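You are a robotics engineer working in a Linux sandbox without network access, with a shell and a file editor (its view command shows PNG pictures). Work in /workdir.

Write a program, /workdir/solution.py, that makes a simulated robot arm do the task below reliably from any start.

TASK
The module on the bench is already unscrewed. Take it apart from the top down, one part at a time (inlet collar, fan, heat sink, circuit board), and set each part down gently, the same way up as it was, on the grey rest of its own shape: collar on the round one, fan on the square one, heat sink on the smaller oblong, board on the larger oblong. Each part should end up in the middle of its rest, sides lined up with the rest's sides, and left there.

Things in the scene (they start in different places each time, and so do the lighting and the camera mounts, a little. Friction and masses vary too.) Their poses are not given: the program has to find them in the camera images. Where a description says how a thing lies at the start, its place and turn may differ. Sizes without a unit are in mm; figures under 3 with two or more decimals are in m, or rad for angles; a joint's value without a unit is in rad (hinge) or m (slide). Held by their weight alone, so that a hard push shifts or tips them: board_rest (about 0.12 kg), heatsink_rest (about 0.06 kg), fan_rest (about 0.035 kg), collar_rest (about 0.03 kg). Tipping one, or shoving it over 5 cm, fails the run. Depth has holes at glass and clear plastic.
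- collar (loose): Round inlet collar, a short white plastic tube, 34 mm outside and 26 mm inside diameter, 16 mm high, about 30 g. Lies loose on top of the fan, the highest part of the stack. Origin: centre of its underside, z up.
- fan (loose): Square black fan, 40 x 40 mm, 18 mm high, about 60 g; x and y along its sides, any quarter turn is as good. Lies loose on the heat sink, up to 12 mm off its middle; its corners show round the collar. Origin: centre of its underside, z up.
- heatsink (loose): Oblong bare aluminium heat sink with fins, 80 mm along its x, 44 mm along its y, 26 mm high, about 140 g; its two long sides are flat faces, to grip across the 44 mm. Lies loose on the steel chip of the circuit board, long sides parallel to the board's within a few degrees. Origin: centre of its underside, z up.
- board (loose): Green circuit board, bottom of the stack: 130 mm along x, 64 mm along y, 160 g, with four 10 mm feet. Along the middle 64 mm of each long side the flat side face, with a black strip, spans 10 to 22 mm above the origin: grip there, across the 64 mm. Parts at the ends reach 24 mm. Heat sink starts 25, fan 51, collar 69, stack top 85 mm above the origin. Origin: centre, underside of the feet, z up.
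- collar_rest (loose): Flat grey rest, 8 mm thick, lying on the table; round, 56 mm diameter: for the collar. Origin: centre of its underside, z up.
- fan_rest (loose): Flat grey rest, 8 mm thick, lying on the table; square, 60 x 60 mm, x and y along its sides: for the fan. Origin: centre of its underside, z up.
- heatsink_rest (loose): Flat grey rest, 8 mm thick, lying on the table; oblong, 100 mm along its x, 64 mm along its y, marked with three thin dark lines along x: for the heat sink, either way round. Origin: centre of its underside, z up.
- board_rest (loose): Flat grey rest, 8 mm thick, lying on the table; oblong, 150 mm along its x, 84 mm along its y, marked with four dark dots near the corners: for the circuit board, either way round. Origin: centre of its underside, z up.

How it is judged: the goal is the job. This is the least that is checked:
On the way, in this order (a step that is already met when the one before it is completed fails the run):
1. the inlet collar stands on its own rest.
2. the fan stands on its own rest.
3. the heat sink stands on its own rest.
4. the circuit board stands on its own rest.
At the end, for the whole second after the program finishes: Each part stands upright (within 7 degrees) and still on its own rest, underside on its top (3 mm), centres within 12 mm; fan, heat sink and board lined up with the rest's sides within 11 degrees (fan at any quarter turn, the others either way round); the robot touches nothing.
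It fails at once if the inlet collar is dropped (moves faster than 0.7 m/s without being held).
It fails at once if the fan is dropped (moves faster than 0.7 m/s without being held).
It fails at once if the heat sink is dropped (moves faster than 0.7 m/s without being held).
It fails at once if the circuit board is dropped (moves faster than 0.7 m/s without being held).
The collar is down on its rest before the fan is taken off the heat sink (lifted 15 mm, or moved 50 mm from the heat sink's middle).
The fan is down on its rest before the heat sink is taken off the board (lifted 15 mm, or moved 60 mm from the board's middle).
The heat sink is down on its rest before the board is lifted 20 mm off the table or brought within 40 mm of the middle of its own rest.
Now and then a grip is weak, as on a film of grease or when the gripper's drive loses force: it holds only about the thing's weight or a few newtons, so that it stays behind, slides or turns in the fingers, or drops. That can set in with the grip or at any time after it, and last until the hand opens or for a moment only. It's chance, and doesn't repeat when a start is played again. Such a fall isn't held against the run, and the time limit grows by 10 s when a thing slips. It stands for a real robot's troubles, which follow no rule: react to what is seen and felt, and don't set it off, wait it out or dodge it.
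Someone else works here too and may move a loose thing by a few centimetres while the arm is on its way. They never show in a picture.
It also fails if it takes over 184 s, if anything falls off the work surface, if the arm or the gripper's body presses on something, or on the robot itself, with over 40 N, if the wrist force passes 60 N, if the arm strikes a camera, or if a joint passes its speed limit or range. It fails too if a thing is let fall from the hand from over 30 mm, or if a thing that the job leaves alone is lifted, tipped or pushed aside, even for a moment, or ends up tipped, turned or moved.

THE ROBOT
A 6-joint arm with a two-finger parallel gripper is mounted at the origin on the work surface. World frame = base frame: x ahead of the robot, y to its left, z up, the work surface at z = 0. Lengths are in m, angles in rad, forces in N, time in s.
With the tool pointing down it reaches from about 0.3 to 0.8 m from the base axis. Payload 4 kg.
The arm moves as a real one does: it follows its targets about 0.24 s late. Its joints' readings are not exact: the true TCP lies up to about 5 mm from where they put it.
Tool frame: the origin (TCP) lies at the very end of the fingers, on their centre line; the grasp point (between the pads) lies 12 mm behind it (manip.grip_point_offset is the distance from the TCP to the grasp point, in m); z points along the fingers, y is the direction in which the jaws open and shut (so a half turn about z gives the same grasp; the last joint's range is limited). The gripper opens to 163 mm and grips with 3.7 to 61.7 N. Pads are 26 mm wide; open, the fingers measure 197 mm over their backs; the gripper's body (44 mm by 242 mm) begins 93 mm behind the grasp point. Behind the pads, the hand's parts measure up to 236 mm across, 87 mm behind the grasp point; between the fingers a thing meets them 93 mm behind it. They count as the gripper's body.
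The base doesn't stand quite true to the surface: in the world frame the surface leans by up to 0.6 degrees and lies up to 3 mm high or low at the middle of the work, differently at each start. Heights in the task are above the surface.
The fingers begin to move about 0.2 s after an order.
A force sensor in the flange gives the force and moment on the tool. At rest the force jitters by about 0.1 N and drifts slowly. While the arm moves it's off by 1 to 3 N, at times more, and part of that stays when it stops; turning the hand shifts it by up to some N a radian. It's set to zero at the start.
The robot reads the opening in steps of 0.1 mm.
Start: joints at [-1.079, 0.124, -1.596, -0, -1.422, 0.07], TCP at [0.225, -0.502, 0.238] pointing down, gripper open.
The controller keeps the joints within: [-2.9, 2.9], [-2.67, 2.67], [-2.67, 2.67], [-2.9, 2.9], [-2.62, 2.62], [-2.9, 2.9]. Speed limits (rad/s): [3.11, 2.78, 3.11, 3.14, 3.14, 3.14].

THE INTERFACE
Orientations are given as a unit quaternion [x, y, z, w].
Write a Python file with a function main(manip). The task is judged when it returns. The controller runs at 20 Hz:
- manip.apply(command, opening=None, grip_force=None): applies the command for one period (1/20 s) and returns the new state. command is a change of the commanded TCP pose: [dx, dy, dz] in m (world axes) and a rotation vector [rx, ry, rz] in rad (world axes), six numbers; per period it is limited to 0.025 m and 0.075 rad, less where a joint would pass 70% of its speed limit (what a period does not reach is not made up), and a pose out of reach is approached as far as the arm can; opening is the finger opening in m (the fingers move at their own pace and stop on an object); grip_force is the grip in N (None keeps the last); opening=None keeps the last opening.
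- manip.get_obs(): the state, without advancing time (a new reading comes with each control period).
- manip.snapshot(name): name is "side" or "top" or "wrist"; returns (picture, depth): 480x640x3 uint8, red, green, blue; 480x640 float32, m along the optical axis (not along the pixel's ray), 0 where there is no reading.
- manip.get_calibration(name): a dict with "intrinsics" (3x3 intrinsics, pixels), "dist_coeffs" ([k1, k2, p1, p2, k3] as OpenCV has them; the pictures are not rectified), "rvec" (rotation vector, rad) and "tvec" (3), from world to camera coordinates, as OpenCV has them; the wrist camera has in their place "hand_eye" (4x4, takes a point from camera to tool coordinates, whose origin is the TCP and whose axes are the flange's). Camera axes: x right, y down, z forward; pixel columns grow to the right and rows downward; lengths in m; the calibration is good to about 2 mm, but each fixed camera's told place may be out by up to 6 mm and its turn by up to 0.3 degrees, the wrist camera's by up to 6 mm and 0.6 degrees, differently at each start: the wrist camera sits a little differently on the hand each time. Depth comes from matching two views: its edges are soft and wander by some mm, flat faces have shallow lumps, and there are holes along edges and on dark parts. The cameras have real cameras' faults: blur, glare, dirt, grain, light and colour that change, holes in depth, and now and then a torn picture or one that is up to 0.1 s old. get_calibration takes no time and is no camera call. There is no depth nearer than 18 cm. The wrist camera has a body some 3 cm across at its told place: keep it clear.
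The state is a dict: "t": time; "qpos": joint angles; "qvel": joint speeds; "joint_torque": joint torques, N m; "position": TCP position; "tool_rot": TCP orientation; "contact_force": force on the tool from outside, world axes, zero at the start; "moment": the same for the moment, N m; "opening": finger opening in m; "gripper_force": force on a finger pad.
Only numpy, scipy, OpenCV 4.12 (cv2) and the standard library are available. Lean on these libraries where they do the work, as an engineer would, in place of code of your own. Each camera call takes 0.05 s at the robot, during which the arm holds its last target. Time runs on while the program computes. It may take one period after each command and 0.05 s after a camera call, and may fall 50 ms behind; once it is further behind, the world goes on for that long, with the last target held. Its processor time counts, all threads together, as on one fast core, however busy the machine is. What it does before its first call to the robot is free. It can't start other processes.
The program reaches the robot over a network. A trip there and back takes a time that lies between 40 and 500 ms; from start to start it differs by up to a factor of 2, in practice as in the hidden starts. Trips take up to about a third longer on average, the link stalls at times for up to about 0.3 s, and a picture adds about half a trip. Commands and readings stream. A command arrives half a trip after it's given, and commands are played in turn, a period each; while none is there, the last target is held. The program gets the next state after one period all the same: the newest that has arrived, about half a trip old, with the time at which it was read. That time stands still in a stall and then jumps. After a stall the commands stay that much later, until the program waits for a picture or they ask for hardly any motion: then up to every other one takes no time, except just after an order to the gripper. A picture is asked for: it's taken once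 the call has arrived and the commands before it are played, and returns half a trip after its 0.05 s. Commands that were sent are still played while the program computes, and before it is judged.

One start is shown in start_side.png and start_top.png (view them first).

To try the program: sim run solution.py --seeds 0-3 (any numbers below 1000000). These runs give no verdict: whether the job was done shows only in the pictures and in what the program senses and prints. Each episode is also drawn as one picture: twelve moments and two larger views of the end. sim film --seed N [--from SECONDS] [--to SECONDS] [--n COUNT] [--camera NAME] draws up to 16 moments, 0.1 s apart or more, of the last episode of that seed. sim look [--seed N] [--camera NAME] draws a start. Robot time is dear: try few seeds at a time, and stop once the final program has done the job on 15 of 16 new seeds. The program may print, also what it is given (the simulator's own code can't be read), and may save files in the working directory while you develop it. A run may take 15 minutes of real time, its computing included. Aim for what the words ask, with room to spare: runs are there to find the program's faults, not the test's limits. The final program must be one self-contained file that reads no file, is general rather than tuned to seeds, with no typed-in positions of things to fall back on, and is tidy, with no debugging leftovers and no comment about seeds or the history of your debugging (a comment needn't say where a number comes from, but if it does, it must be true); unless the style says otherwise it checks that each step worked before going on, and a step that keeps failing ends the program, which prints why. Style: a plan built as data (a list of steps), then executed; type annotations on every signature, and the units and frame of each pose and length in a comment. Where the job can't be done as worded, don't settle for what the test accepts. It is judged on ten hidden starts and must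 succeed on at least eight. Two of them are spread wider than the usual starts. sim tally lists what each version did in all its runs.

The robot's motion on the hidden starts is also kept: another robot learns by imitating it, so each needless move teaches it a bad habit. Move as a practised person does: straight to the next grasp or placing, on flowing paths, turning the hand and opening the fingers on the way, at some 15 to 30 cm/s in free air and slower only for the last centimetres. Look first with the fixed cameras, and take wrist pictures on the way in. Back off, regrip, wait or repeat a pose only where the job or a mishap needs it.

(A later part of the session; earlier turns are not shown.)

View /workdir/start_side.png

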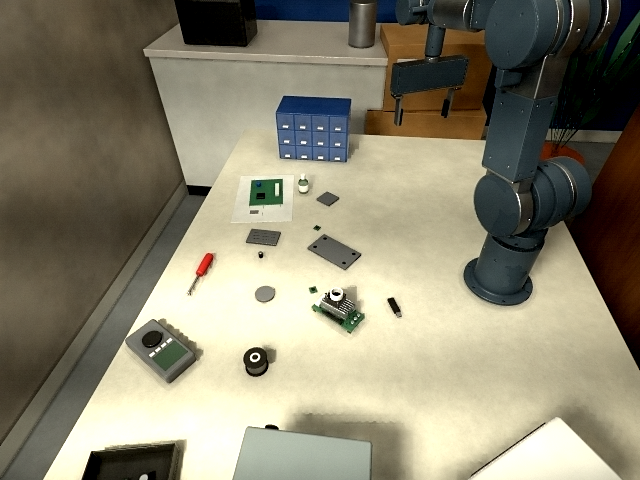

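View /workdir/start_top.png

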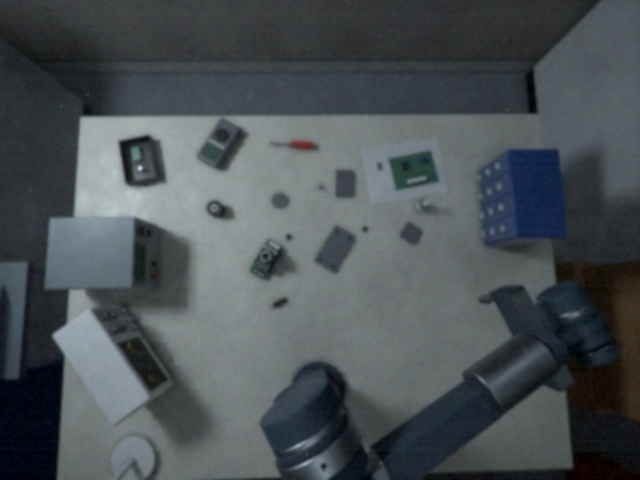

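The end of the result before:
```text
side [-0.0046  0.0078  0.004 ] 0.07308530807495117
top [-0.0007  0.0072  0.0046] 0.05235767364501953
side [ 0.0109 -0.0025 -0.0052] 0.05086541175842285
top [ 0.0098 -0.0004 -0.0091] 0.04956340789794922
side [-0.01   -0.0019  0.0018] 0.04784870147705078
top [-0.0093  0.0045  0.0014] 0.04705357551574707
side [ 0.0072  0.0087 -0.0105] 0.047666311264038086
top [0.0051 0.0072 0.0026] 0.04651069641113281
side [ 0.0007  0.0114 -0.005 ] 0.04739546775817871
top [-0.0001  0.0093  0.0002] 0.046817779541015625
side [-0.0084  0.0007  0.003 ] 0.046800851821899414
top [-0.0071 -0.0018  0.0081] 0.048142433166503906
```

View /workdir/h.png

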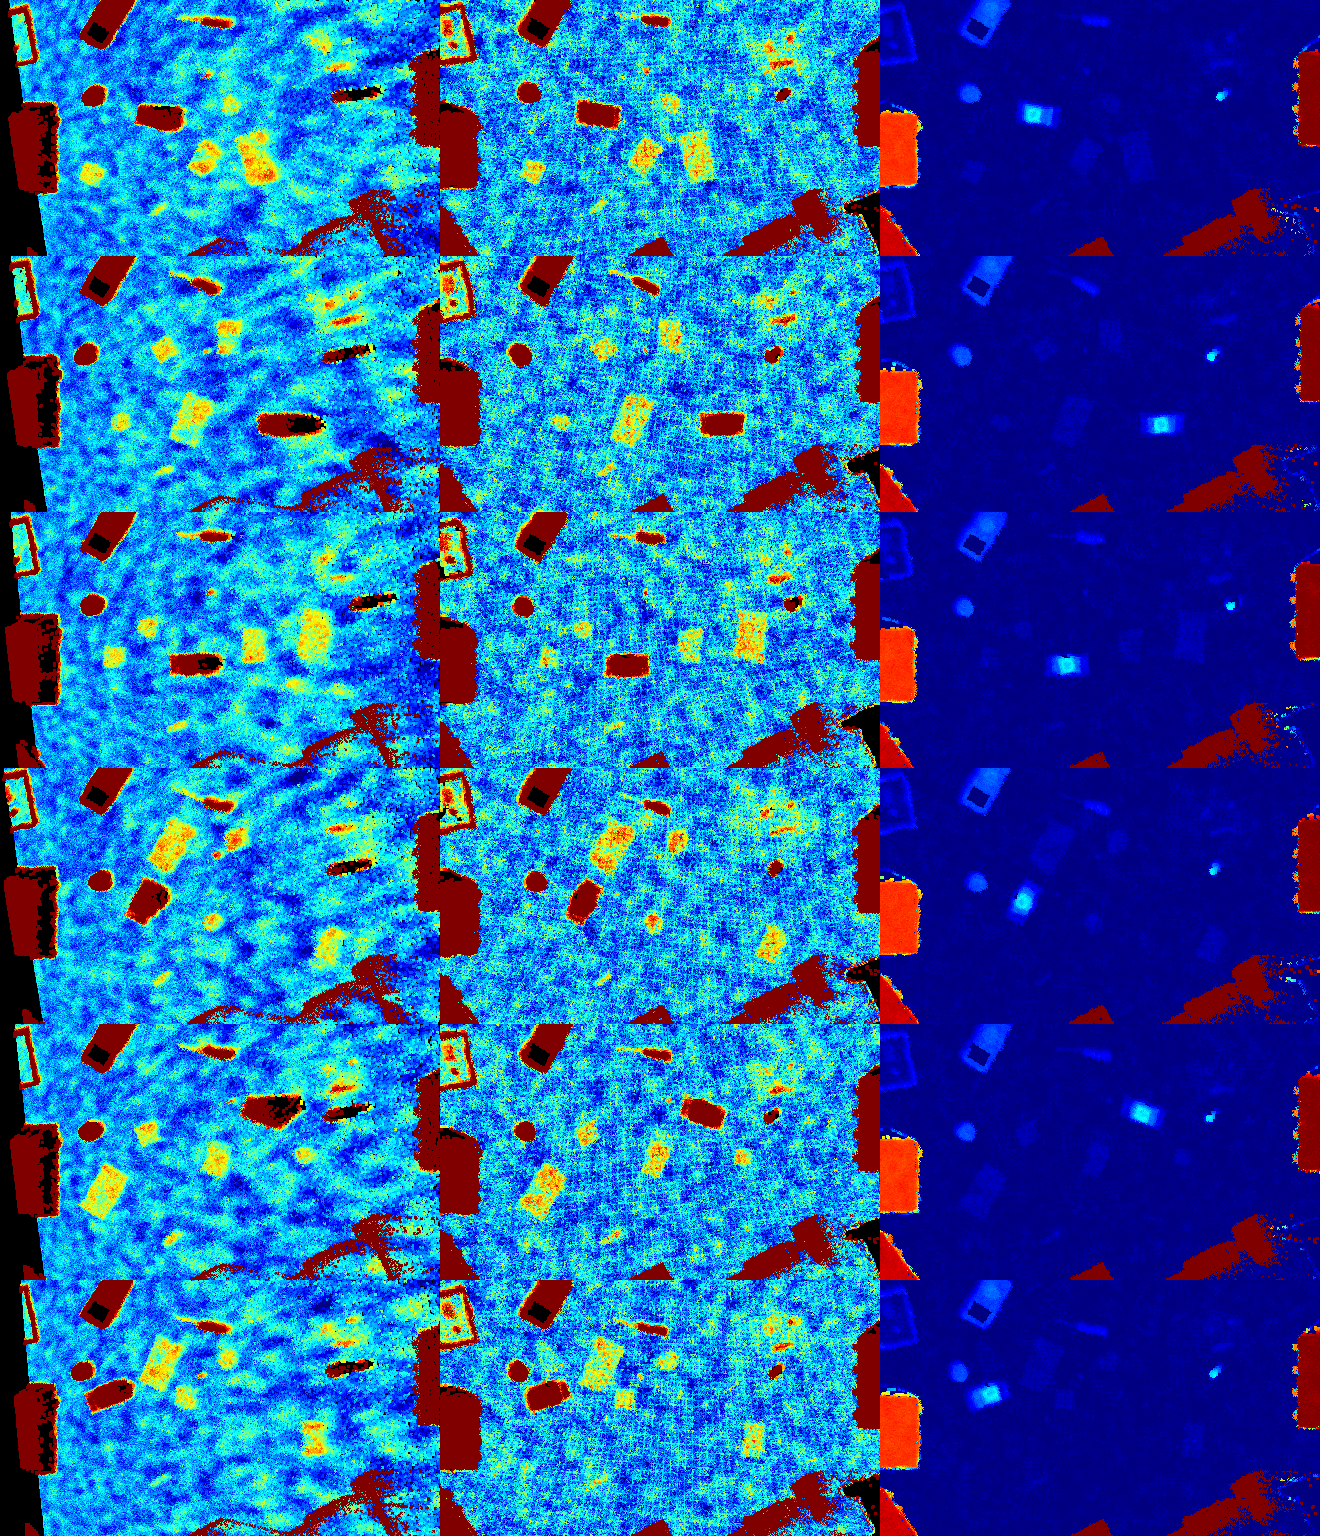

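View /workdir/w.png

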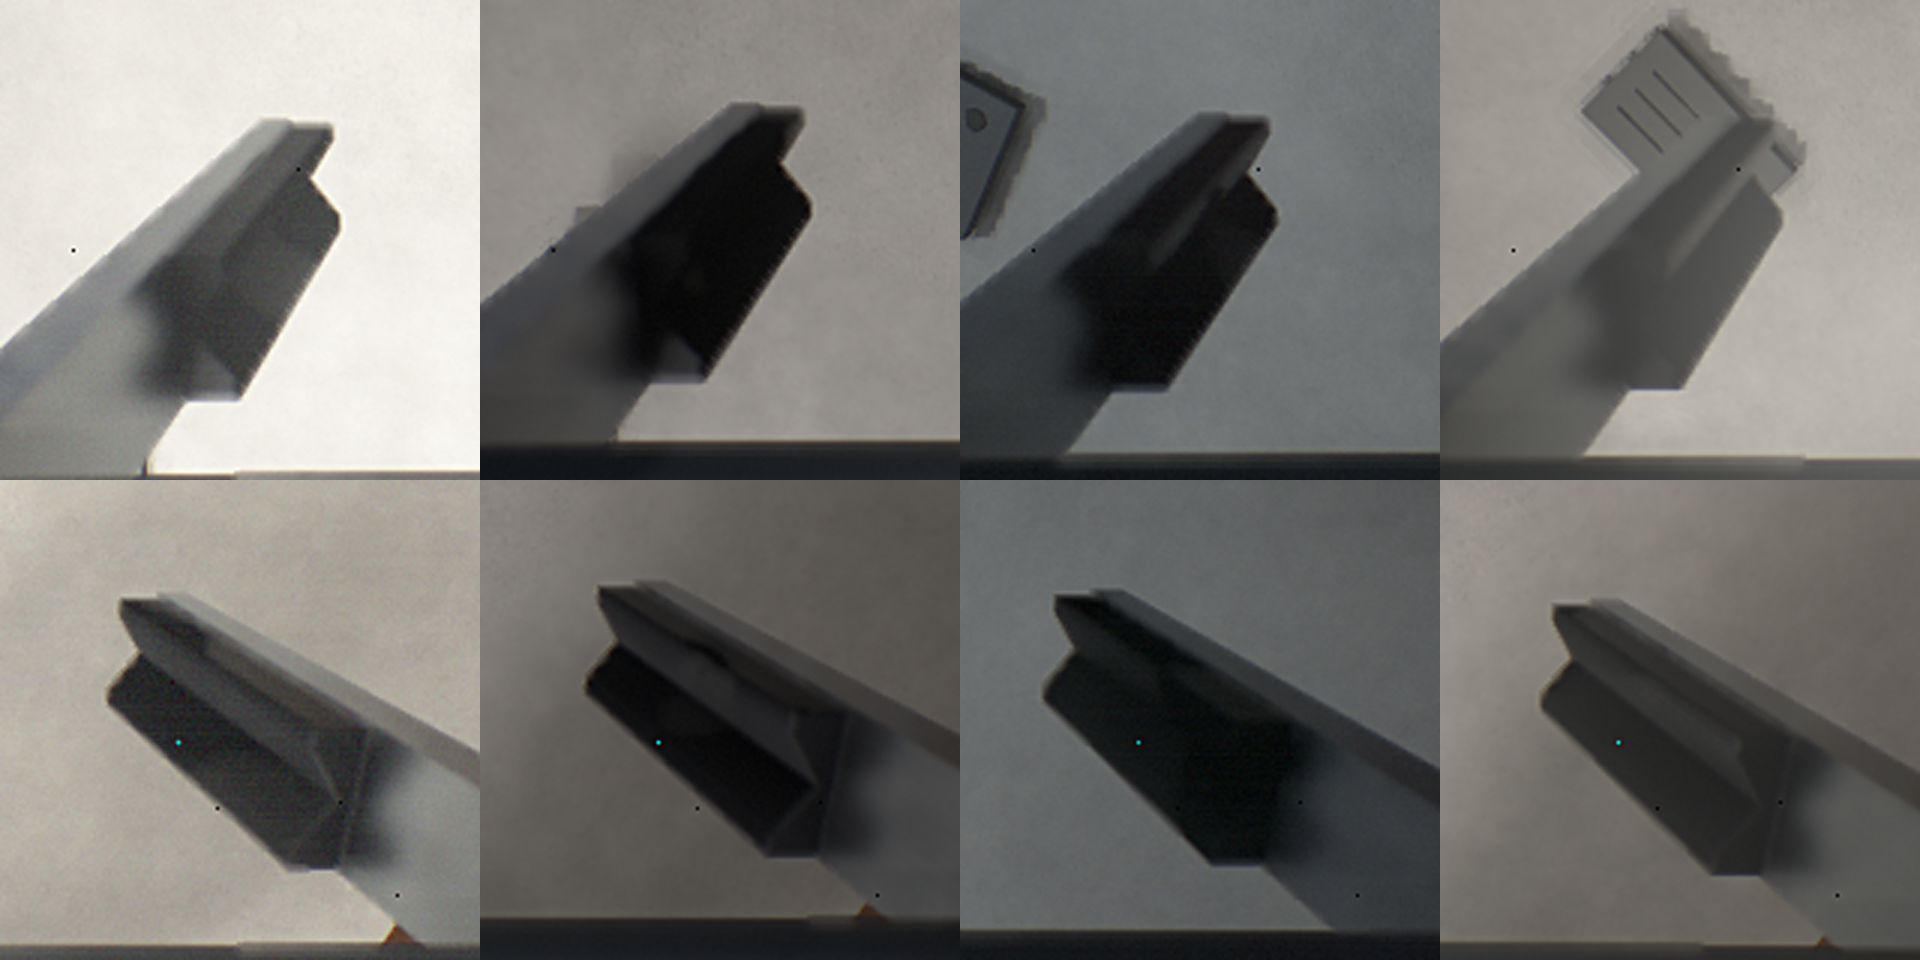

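```bash
cd /workdir; (sed '/^if __name__/,$d' c1.py; cat <<'E'
import pickle
from scipy.spatial.transform import Rotation as Ro
def main(m):
    log=[];shots=[]
    img,dep=m.snapshot('top'); H,co=hmap(cloud(dep,m.get_calibration('top')))
    S=cv2.blur(((H>0.035)&(H<0.1)).astype(np.float32)*H,(15,15)); S[:50]=0;S[200:]=0;S[:,:70]=0;S[:,-80:]=0
    i,j=np.unravel_index(S.argmax(),S.shape); c=np.array([X0+i*CELL,Y0+j*CELL]); print(c)
    o=m.get_obs(); cur=np.r_[o['position'],-1.149]
    def go(g,op=None,v=0.2):
        nonlocal cur
        g=np.array(g); n=int(max(np.linalg.norm(g[:3]-cur[:3])/v,abs(g[3]-cur[3])/0.7,0.4)*20); a=cur.copy()
        for k in range(1,n+1):
            s=k/n; s=s*s*(3-2*s); p=a+(g-a)*s; d=p-cur; cur=p
            log.append((cur.copy(),op,m.apply([*d[:3],0,0,d[3]],op)))
    def snap(n='wrist'):
        a=m.get_obs(); s=m.snapshot(n); b=m.get_obs(); shots.append((n,s,b,m.get_calibration(n))); print('snap',a['t'],b['t'],(b['position']-cur[:3]).round(4))
    snap()
    az=np.arctan2(c[1],c[0])
    go([*c,0.2,az]); snap(); snap()
    go([*c,0.13,az],0.07); snap(); snap(); snap('side')
    go([*c,0.105,az+1.2],0.07); snap(); snap()
    go([0.5,0,0.14,0],0.035); snap(); snap()
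    for k in range(30): log.append((cur.copy(),0.16,m.apply([0]*6,0.16)))
    for k in range(40): log.append((cur.copy(),0.0,m.apply([0]*6,0.0,20)))
    pickle.dump((log,shots),open(f'/workdir/data/m{time.time_ns()}.pkl','wb'))
E
) > probe2.py; sim run probe2.py --seeds 6-7
cat > v2.py <<'E'
import pickle,glob,cv2,numpy as np
from scipy.spatial.transform import Rotation as Ro
np.set_printoptions(precision=4,suppress=True,linewidth=200)
for q,f in enumerate(sorted(glob.glob('data/m*.pkl'))):
    log,shots=pickle.load(open(f,'rb')); r=[]
    for k in (2,4,7,9):
        n,(img,dep),o,c=shots[k]
        v,u=np.mgrid[:480,:640];K=c['intrinsics']
        pc=np.dstack([(u-K[0,2])/K[0,0]*dep,(v-K[1,2])/K[1,1]*dep,dep]); E=c['hand_eye']
        pw=(pc@E[:3,:3].T+E[:3,3])@Ro.from_quat(o['tool_rot']).as_matrix().T+o['position']
        h=cv2.applyColorMap(np.clip((pw[...,2]+0.01)/(0.11 if k<9 else 0.03)*255,0,255).astype(np.uint8),cv2.COLORMAP_JET); h[dep==0]=0
        r.append(np.hstack([img[:400,:,::-1],h[:400]]))
    cv2.imwrite(f'w{q}.png',np.vstack(r))
    if q==0:
        for c,op,o in log[::2]: print(round(o['t'],3),c,o['position']-c[:3],op,o['opening'],o['gripper_force'],o['contact_force'].round(2))
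E
python3 v2.py
```

View /workdir/w0.png

View /workdir/w1.png

```text
seed 6: ran (15.8 s, 0.06 s of it while the program computed)
  peaks (forces smoothed over 0.04 s; joint_speed as a share of its limit): {'wrist_N': 1.31, 'joint_speed': 0.37}
  printed:
    [ 0.561 -0.078]
    snap 0.35 0.7583 [0. 0. 0.]
    snap 3.4583 3.875 [-0.0026 -0.0038  0.0008]
    snap 3.875 4.275 [ 0.0001 -0.0008  0.001 ]
    snap 4.675 5.0917 [-0.0004 -0.0004  0.0108]
    snap 5.0917 5.5 [ 0.0008 -0.0005  0.0023]
    snap 5.5 5.9083 [ 0.0003 -0.0004  0.001 ]
    snap 7.6083 8.025 [ 0.0001 -0.0004  0.0012]
    snap 8.025 8.4333 [ 0.0002 -0.0004  0.0009]
    snap 9.9333 10.35 [ 0.0024 -0.002  -0.0011]
    snap 10.35 10.7583 [ 0.0004 -0.0006  0.0005]
seed 7: ran (15.64 s, 0.07 s of it while the program computed)
  peaks (forces smoothed over 0.04 s; joint_speed as a share of its limit): {'wrist_N': 1.31, 'joint_speed': 0.34}
  printed:
    [ 0.552 -0.012]
    snap 0.3333 0.6917 [ 0.     -0.      0.0003]
    snap 3.5917 3.9583 [-0.0026 -0.0043  0.0008]
    snap 3.9583 4.325 [-0.0001 -0.0009  0.0011]
    snap 4.725 5.0917 [-0.0002 -0.0005  0.0124]
    snap 5.0917 5.4583 [ 0.001  -0.0004  0.0029]
    snap 5.4583 5.825 [ 0.0004 -0.0004  0.001 ]
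    snap 7.525 7.8917 [ 0.0001 -0.0004  0.0012]
    snap 7.8917 8.2583 [ 0.0002 -0.0004  0.0009]
    snap 9.9083 10.275 [ 0.002  -0.0006 -0.0011]
    snap 10.275 10.6333 [ 0.0005 -0.0005  0.0005]
seed 6 drawn, picture: /workdir/pics/film_8_6.png
seed 7 drawn, picture: /workdir/pics/film_8_7.png
2 run
0.742 [ 0.2252 -0.5009  0.2376 -1.148 ] [-0.0003 -0.0005  0.0003] None 0.16327 0.0 [0.11 0.11 0.06]
0.842 [ 0.2275 -0.4975  0.2374 -1.1403] [-0.0025 -0.0038  0.0006] None 0.16327 0.0 [0.19 0.07 0.18]
0.942 [ 0.2318 -0.491   0.2369 -1.1253] [-0.0069 -0.0103  0.0011] None 0.16327 0.0 [0.13 0.23 0.06]
1.042 [ 0.2381 -0.4817  0.2362 -1.1037] [-0.0131 -0.0197  0.0018] None 0.16327 0.0 [-0.15  0.36 -0.35]
1.142 [ 0.2461 -0.4696  0.2352 -1.076 ] [-0.0208 -0.0316  0.0035] None 0.16327 0.0 [-0.08 -0.29 -0.24]
1.242 [ 0.2558 -0.4552  0.2341 -1.0427] [-0.0284 -0.0429  0.0048] None 0.16327 0.0 [-0.35 -0.34  0.14]
1.342 [ 0.2669 -0.4386  0.2328 -1.0045] [-0.0354 -0.0533  0.0052] None 0.16327 0.0 [-0.77 -0.04  0.43]
1.442 [ 0.2793 -0.4201  0.2314 -0.9618] [-0.0418 -0.063   0.0057] None 0.16327 0.0 [-0.2  -0.27  0.27]
1.542 [ 0.2928 -0.3998  0.2299 -0.9152] [-0.0475 -0.072   0.0065] None 0.16327 0.0 [-0.65 -1.18  0.47]
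1.642 [ 0.3072 -0.3782  0.2282 -0.8653] [-0.0527 -0.0802  0.0073] None 0.16327 0.0 [-1.35 -0.16  0.28]
1.742 [ 0.3225 -0.3553  0.2264 -0.8127] [-0.0573 -0.0874  0.0079] None 0.16327 0.0 [-0.54 -0.69  1.5 ]
1.842 [ 0.3385 -0.3315  0.2246 -0.7578] [-0.0613 -0.0937  0.0085] None 0.16327 0.0 [-1.08 -0.9   0.19]
1.942 [ 0.3549 -0.307   0.2227 -0.7012] [-0.0647 -0.0989  0.0089] None 0.16327 0.0 [ 0.42  0.67 -1.31]
2.042 [ 0.3716 -0.2819  0.2208 -0.6436] [-0.0673 -0.1031  0.0093] None 0.16327 0.0 [ 0.46  0.35 -0.85]
2.142 [ 0.3885 -0.2567  0.2188 -0.5854] [-0.0693 -0.1062  0.0096] None 0.16327 0.0 [-0.5  -0.51 -0.67]
2.242 [ 0.4054 -0.2314  0.2169 -0.5272] [-0.0706 -0.1083  0.0098] None 0.16327 0.0 [-1.89  0.68  0.07]
2.342 [ 0.4221 -0.2064  0.215  -0.4695] [-0.0712 -0.1094  0.0099] None 0.16327 0.0 [-0.94  0.91  0.16]
2.442 [ 0.4385 -0.1818  0.2131 -0.4129] [-0.0711 -0.1094  0.0099] None 0.16327 0.0 [-0.52  1.38  0.94]
2.542 [ 0.4544 -0.158   0.2112 -0.3581] [-0.0704 -0.1084  0.0098] None 0.16327 0.0 [-0.85  0.91  0.38]
2.642 [ 0.4697 -0.1351  0.2095 -0.3054] [-0.0689 -0.1064  0.0104] None 0.16327 0.0 [-0.57  0.55  0.16]
2.742 [ 0.4842 -0.1135  0.2078 -0.2555] [-0.0679 -0.1027  0.0097] None 0.16327 0.0 [ 0.35  0.93 -0.3 ]
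2.842 [ 0.4977 -0.0933  0.2063 -0.2089] [-0.0664 -0.0981  0.0081] None 0.16327 0.0 [-1.22  0.4  -0.85]
2.942 [ 0.5101 -0.0747  0.2048 -0.1662] [-0.0629 -0.0929  0.0077] None 0.16327 0.0 [-1.5   0.35 -0.02]
3.042 [ 0.5212 -0.0581  0.2036 -0.128 ] [-0.0587 -0.0866  0.0073] None 0.16327 0.0 [-1.15  1.01  0.24]
3.142 [ 0.5308 -0.0437  0.2024 -0.0947] [-0.0539 -0.0792  0.0068] None 0.16327 0.0 [-0.81  0.85 -0.52]
3.242 [ 0.5389 -0.0317  0.2015 -0.067 ] [-0.0484 -0.0706  0.0061] None 0.16327 0.0 [-1.51  0.35 -0.09]
3.342 [ 0.5451 -0.0223  0.2008 -0.0454] [-0.0422 -0.061   0.0054] None 0.16327 0.0 [-1.72  1.04 -0.08]
3.442 [ 0.5495 -0.0158  0.2003 -0.0305] [-0.0352 -0.0503  0.0045] None 0.16327 0.0 [-2.22  1.58  1.05]
3.542 [ 0.5517 -0.0124  0.2    -0.0227] [-0.0275 -0.0385  0.0036] None 0.16327 0.0 [-1.97  1.83  0.09]
4.375 [ 0.552  -0.012   0.197  -0.0217] [ 0.     -0.0008  0.004 ] 0.07 0.16327 0.0 [-2.19  0.6   0.19]
4.475 [ 0.552  -0.012   0.1779 -0.0217] [ 0.0001 -0.0007  0.0231] 0.07 0.16327 0.0 [-2.04  0.74 -0.14]
4.575 [ 0.552  -0.012   0.1521 -0.0217] [ 0.0001 -0.0006  0.0487] 0.07 0.16327 0.0 [-2.09  1.06  0.08]
4.675 [ 0.552  -0.012   0.133  -0.0217] [ 0.0009 -0.0005  0.0676] 0.07 0.16327 0.0 [-2.62  1.07  0.28]
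5.875 [ 0.552  -0.012   0.1299 -0.0187] [ 0.0003 -0.0004  0.0011] 0.07 0.070035 0.0 [-2.01  1.41  0.18]
5.975 [ 0.552  -0.012   0.1295  0.0046] [ 0.0003 -0.0004  0.0015] 0.07 0.070035 0.0 [-2.13  1.09  0.05]
6.075 [ 0.552  -0.012   0.1285  0.0485] [ 0.0003 -0.0004  0.0024] 0.07 0.070035 0.0 [-2.    1.15  0.14]
6.175 [ 0.552  -0.012   0.1273  0.1099] [ 0.0003 -0.0004  0.0036] 0.07 0.070035 0.0 [-2.19  1.47 -0.  ]
6.275 [ 0.552  -0.012   0.1257  0.186 ] [ 0.0003 -0.0004  0.005 ] 0.07 0.070035 0.0 [-2.07  1.53  0.69]
6.375 [ 0.552  -0.012   0.1238  0.2738] [ 0.0003 -0.0004  0.0064] 0.07 0.070035 0.0 [-2.5   1.19  0.31]
6.475 [ 0.552  -0.012   0.1218  0.3704] [ 0.0003 -0.0004  0.0076] 0.07 0.070035 0.0 [-2.21  1.14  0.94]
6.575 [ 0.552  -0.012   0.1197  0.4729] [ 0.0003 -0.0004  0.0086] 0.07 0.070035 0.0 [-2.19  1.06  0.44]
6.675 [ 0.552  -0.012   0.1175  0.5783] [ 0.0003 -0.0004  0.0093] 0.07 0.070035 0.0 [-2.02  0.95  0.49]
6.775 [ 0.552  -0.012   0.1153  0.6837] [ 0.0003 -0.0004  0.0098] 0.07 0.070035 0.0 [-2.9   0.37  0.32]
6.875 [ 0.552  -0.012   0.1132  0.7861] [ 0.0003 -0.0004  0.0101] 0.07 0.070035 0.0 [-2.49  0.45  0.34]
6.975 [ 0.552  -0.012   0.1112  0.8827] [ 0.0002 -0.0004  0.01  ] 0.07 0.070035 0.0 [-3.5   0.6   1.41]
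7.075 [ 0.552  -0.012   0.1093  0.9705] [ 0.0002 -0.0004  0.0097] 0.07 0.070035 0.0 [-3.15  0.54  0.46]
7.175 [ 0.552  -0.012   0.1077  1.0466] [ 0.0002 -0.0004  0.0092] 0.07 0.070035 0.0 [-3.39  0.89  0.78]
7.275 [ 0.552  -0.012   0.1065  1.108 ] [ 0.0002 -0.0004  0.0083] 0.07 0.070035 0.0 [-2.74  0.53  0.86]
7.375 [ 0.552  -0.012   0.1055  1.1519] [ 0.0002 -0.0004  0.0072] 0.07 0.070035 0.0 [-4.11  0.54  0.72]
7.475 [ 0.552  -0.012   0.1051  1.1752] [ 0.0002 -0.0004  0.0058] 0.07 0.070035 0.0 [-3.69  0.48 -0.1 ]
8.308 [ 0.5519 -0.012   0.1051  1.1751] [ 0.0004 -0.0005  0.0008] 0.035 0.070035 0.0 [-4.07 -0.95  0.06]
8.408 [ 0.5508 -0.0117  0.1058  1.1508] [ 0.0014 -0.0007  0.    ] 0.035 0.070035 0.0 [-4.14 -0.2   0.02]
8.5 [ 0.5488 -0.0113  0.1072  1.1053] [ 0.0035 -0.0012 -0.0013] 0.035 0.070035 0.0 [-3.91 -0.72 -0.12]
8.608 [ 0.546  -0.0106  0.1091  1.0417] [ 0.0062 -0.0018 -0.0033] 0.035 0.070035 0.0 [-3.9  -0.99 -0.13]
8.708 [ 0.5425 -0.0098  0.1114  0.9631] [ 0.0092 -0.0026 -0.006 ] 0.035 0.066845 0.0 [-3.66 -0.7  -0.18]
8.808 [ 0.5385 -0.0089  0.1141  0.8728] [ 0.012  -0.0033 -0.0093] 0.035 0.05017 0.0 [-3.68 -0.09 -0.29]
8.908 [ 0.5341 -0.0079  0.117   0.7738] [ 0.015  -0.0038 -0.0113] 0.035 0.03712 0.0 [-3.42 -0.29 -0.03]
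9.008 [ 0.5295 -0.0068  0.1201  0.6692] [ 0.0176 -0.0043 -0.0125] 0.035 0.035235 0.0 [-3.34  0.38 -0.03]
9.108 [ 0.5248 -0.0057  0.1233  0.5624] [ 0.0192 -0.0047 -0.0134] 0.035 0.03509 0.0 [-3.49  0.21 -1.04]
9.208 [ 0.5201 -0.0046  0.1264  0.4563] [ 0.0202 -0.0049 -0.014 ] 0.035 0.034945 0.0 [-3.25  0.05 -1.04]
9.308 [ 0.5156 -0.0036  0.1295  0.3541] [ 0.0206 -0.005  -0.0142] 0.035 0.034945 0.0 [-3.3   0.12 -0.76]
9.408 [ 0.5114 -0.0026  0.1323  0.259 ] [ 0.0205 -0.0049 -0.014 ] 0.035 0.034945 0.0 [-3.55  0.81  0.12]
9.508 [ 0.5077 -0.0018  0.1348  0.1742] [ 0.0197 -0.0047 -0.0134] 0.035 0.034945 0.0 [-2.86  0.51 -0.1 ]
9.608 [ 0.5045 -0.001   0.1369  0.1027] [ 0.0183 -0.0044 -0.0124] 0.035 0.034945 0.0 [-3.25  1.68  0.19]
9.7 [ 0.5021 -0.0005  0.1386  0.0477] [ 0.0166 -0.004  -0.0112] 0.035 0.034945 0.0 [-2.64  0.83  0.03]
9.808 [ 0.5005 -0.0001  0.1396  0.0125] [ 0.0137 -0.0033 -0.0091] 0.035 0.034945 0.0 [-2.45  0.43 -0.39]
9.908 [0.5  0.   0.14 0.  ] [ 0.0104 -0.0025 -0.0069] 0.035 0.034945 0.0 [-2.02  1.03  0.18]
10.733 [0.5  0.   0.14 0.  ] [ 0.0004 -0.0005  0.0006] 0.16 0.034945 0.0 [-1.57  1.02 -0.23]
10.833 [0.5  0.   0.14 0.  ] [ 0.0003 -0.0005  0.0007] 0.16 0.034945 0.0 [-1.82  1.2   0.02]
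10.933 [0.5  0.   0.14 0.  ] [ 0.0003 -0.0005  0.0007] 0.16 0.034945 0.0 [-1.75  1.14 -0.01]
11.033 [0.5  0.   0.14 0.  ] [ 0.0003 -0.0004  0.0008] 0.16 0.034945 0.0 [-1.69  0.89 -0.19]
11.133 [0.5  0.   0.14 0.  ] [ 0.0002 -0.0004  0.0008] 0.16 0.045675 0.0 [-1.82  1.23 -0.18]
11.233 [0.5  0.   0.14 0.  ] [ 0.0002 -0.0004  0.0008] 0.16 0.06438 0.0 [-1.75  1.41 -0.31]
11.333 [0.5  0.   0.14 0.  ] [ 0.0002 -0.0004  0.0008] 0.16 0.083955 0.0 [-1.85  1.01 -0.12]
11.433 [0.5  0.   0.14 0.  ] [ 0.0002 -0.0004  0.0008] 0.16 0.10353 0.0 [-1.88  1.2  -0.51]
11.533 [0.5  0.   0.14 0.  ] [ 0.0002 -0.0004  0.0008] 0.16 0.12325 0.0 [-1.76  1.31 -0.14]
11.633 [0.5  0.   0.14 0.  ] [ 0.0002 -0.0004  0.0008] 0.16 0.14297 0.0 [-1.68  0.95 -0.24]
11.733 [0.5  0.   0.14 0.  ] [ 0.0002 -0.0004  0.0008] 0.16 0.15747 0.0 [-1.81  1.05 -0.18]
11.825 [0.5  0.   0.14 0.  ] [ 0.0002 -0.0004  0.0008] 0.16 0.159645 0.0 [-1.61  1.22 -0.29]
11.933 [0.5  0.   0.14 0.  ] [ 0.0002 -0.0004  0.0008] 0.16 0.159935 0.0 [-1.56  1.32 -0.05]
12.033 [0.5  0.   0.14 0.  ] [ 0.0002 -0.0004  0.0008] 0.16 0.159935 0.0 [-1.97  1.18 -0.25]
12.133 [0.5  0.   0.14 0.  ] [ 0.0002 -0.0004  0.0008] 0.16 0.159935 0.0 [-1.89  1.15  0.04]
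12.233 [0.5  0.   0.14 0.  ] [ 0.0002 -0.0004  0.0008] 0.0 0.159935 0.0 [-1.85  1.21 -0.36]
12.333 [0.5  0.   0.14 0.  ] [ 0.0002 -0.0004  0.0008] 0.0 0.159935 0.0 [-1.33  1.21 -0.31]
12.433 [0.5  0.   0.14 0.  ] [ 0.0002 -0.0004  0.0008] 0.0 0.159935 0.0 [-1.93  1.08 -0.14]
12.533 [0.5  0.   0.14 0.  ] [ 0.0002 -0.0004  0.0008] 0.0 0.159935 0.0 [-1.62  1.22 -0.04]
12.633 [0.5  0.   0.14 0.  ] [ 0.0002 -0.0004  0.0008] 0.0 0.149205 0.0 [-1.75  1.07 -0.31]
12.733 [0.5  0.   0.14 0.  ] [ 0.0002 -0.0004  0.0008] 0.0 0.130645 0.0 [-1.87  1.26 -0.32]
12.833 [0.5  0.   0.14 0.  ] [ 0.0002 -0.0004  0.0008] 0.0 0.11107 0.0 [-1.74  0.92 -0.14]
12.933 [0.5  0.   0.14 0.  ] [ 0.0002 -0.0004  0.0008] 0.0 0.09135 0.0 [-1.86  1.08 -0.36]
13.025 [0.5  0.   0.14 0.  ] [ 0.0002 -0.0004  0.0008] 0.0 0.07337 0.0 [-1.96  1.26 -0.21]
13.133 [0.5  0.   0.14 0.  ] [ 0.0002 -0.0004  0.0008] 0.0 0.052055 0.0 [-1.68  1.28  0.06]
13.233 [0.5  0.   0.14 0.  ] [ 0.0002 -0.0004  0.0008] 0.0 0.032335 0.0 [-1.95  1.35 -0.28]
13.333 [0.5  0.   0.14 0.  ] [ 0.0002 -0.0004  0.0008] 0.0 0.012615 0.0 [-2.01  1.34 -0.02]
13.433 [0.5  0.   0.14 0.  ] [ 0.0002 -0.0004  0.0008] 0.0 0.001595 0.0 [-1.7   0.79 -0.17]
13.533 [0.5  0.   0.14 0.  ] [ 0.0002 -0.0004  0.0008] 0.0 0.000435 0.0 [-1.47  0.78 -0.02]
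13.633 [0.5  0.   0.14 0.  ] [ 0.0002 -0.0004  0.0008] 0.0 0.000435 0.0 [-1.69  1.03 -0.05]
13.725 [0.5  0.   0.14 0.  ] [ 0.0002 -0.0004  0.0008] 0.0 0.000435 0.0 [-1.86  1.15 -0.26]
13.833 [0.5  0.   0.14 0.  ] [ 0.0002 -0.0004  0.0008] 0.0 0.000435 0.0 [-1.66  1.07 -0.22]
13.933 [0.5  0.   0.14 0.  ] [ 0.0002 -0.0004  0.0008] 0.0 0.000435 0.0 [-1.58  1.07 -0.29]
14.033 [0.5  0.   0.14 0.  ] [ 0.0002 -0.0004  0.0008] 0.0 0.000435 0.0 [-1.54  1.17 -0.41]
14.133 [0.5  0.   0.14 0.  ] [ 0.0002 -0.0004  0.0008] 0.0 0.000435 0.0 [-1.75  0.98 -0.11]
```

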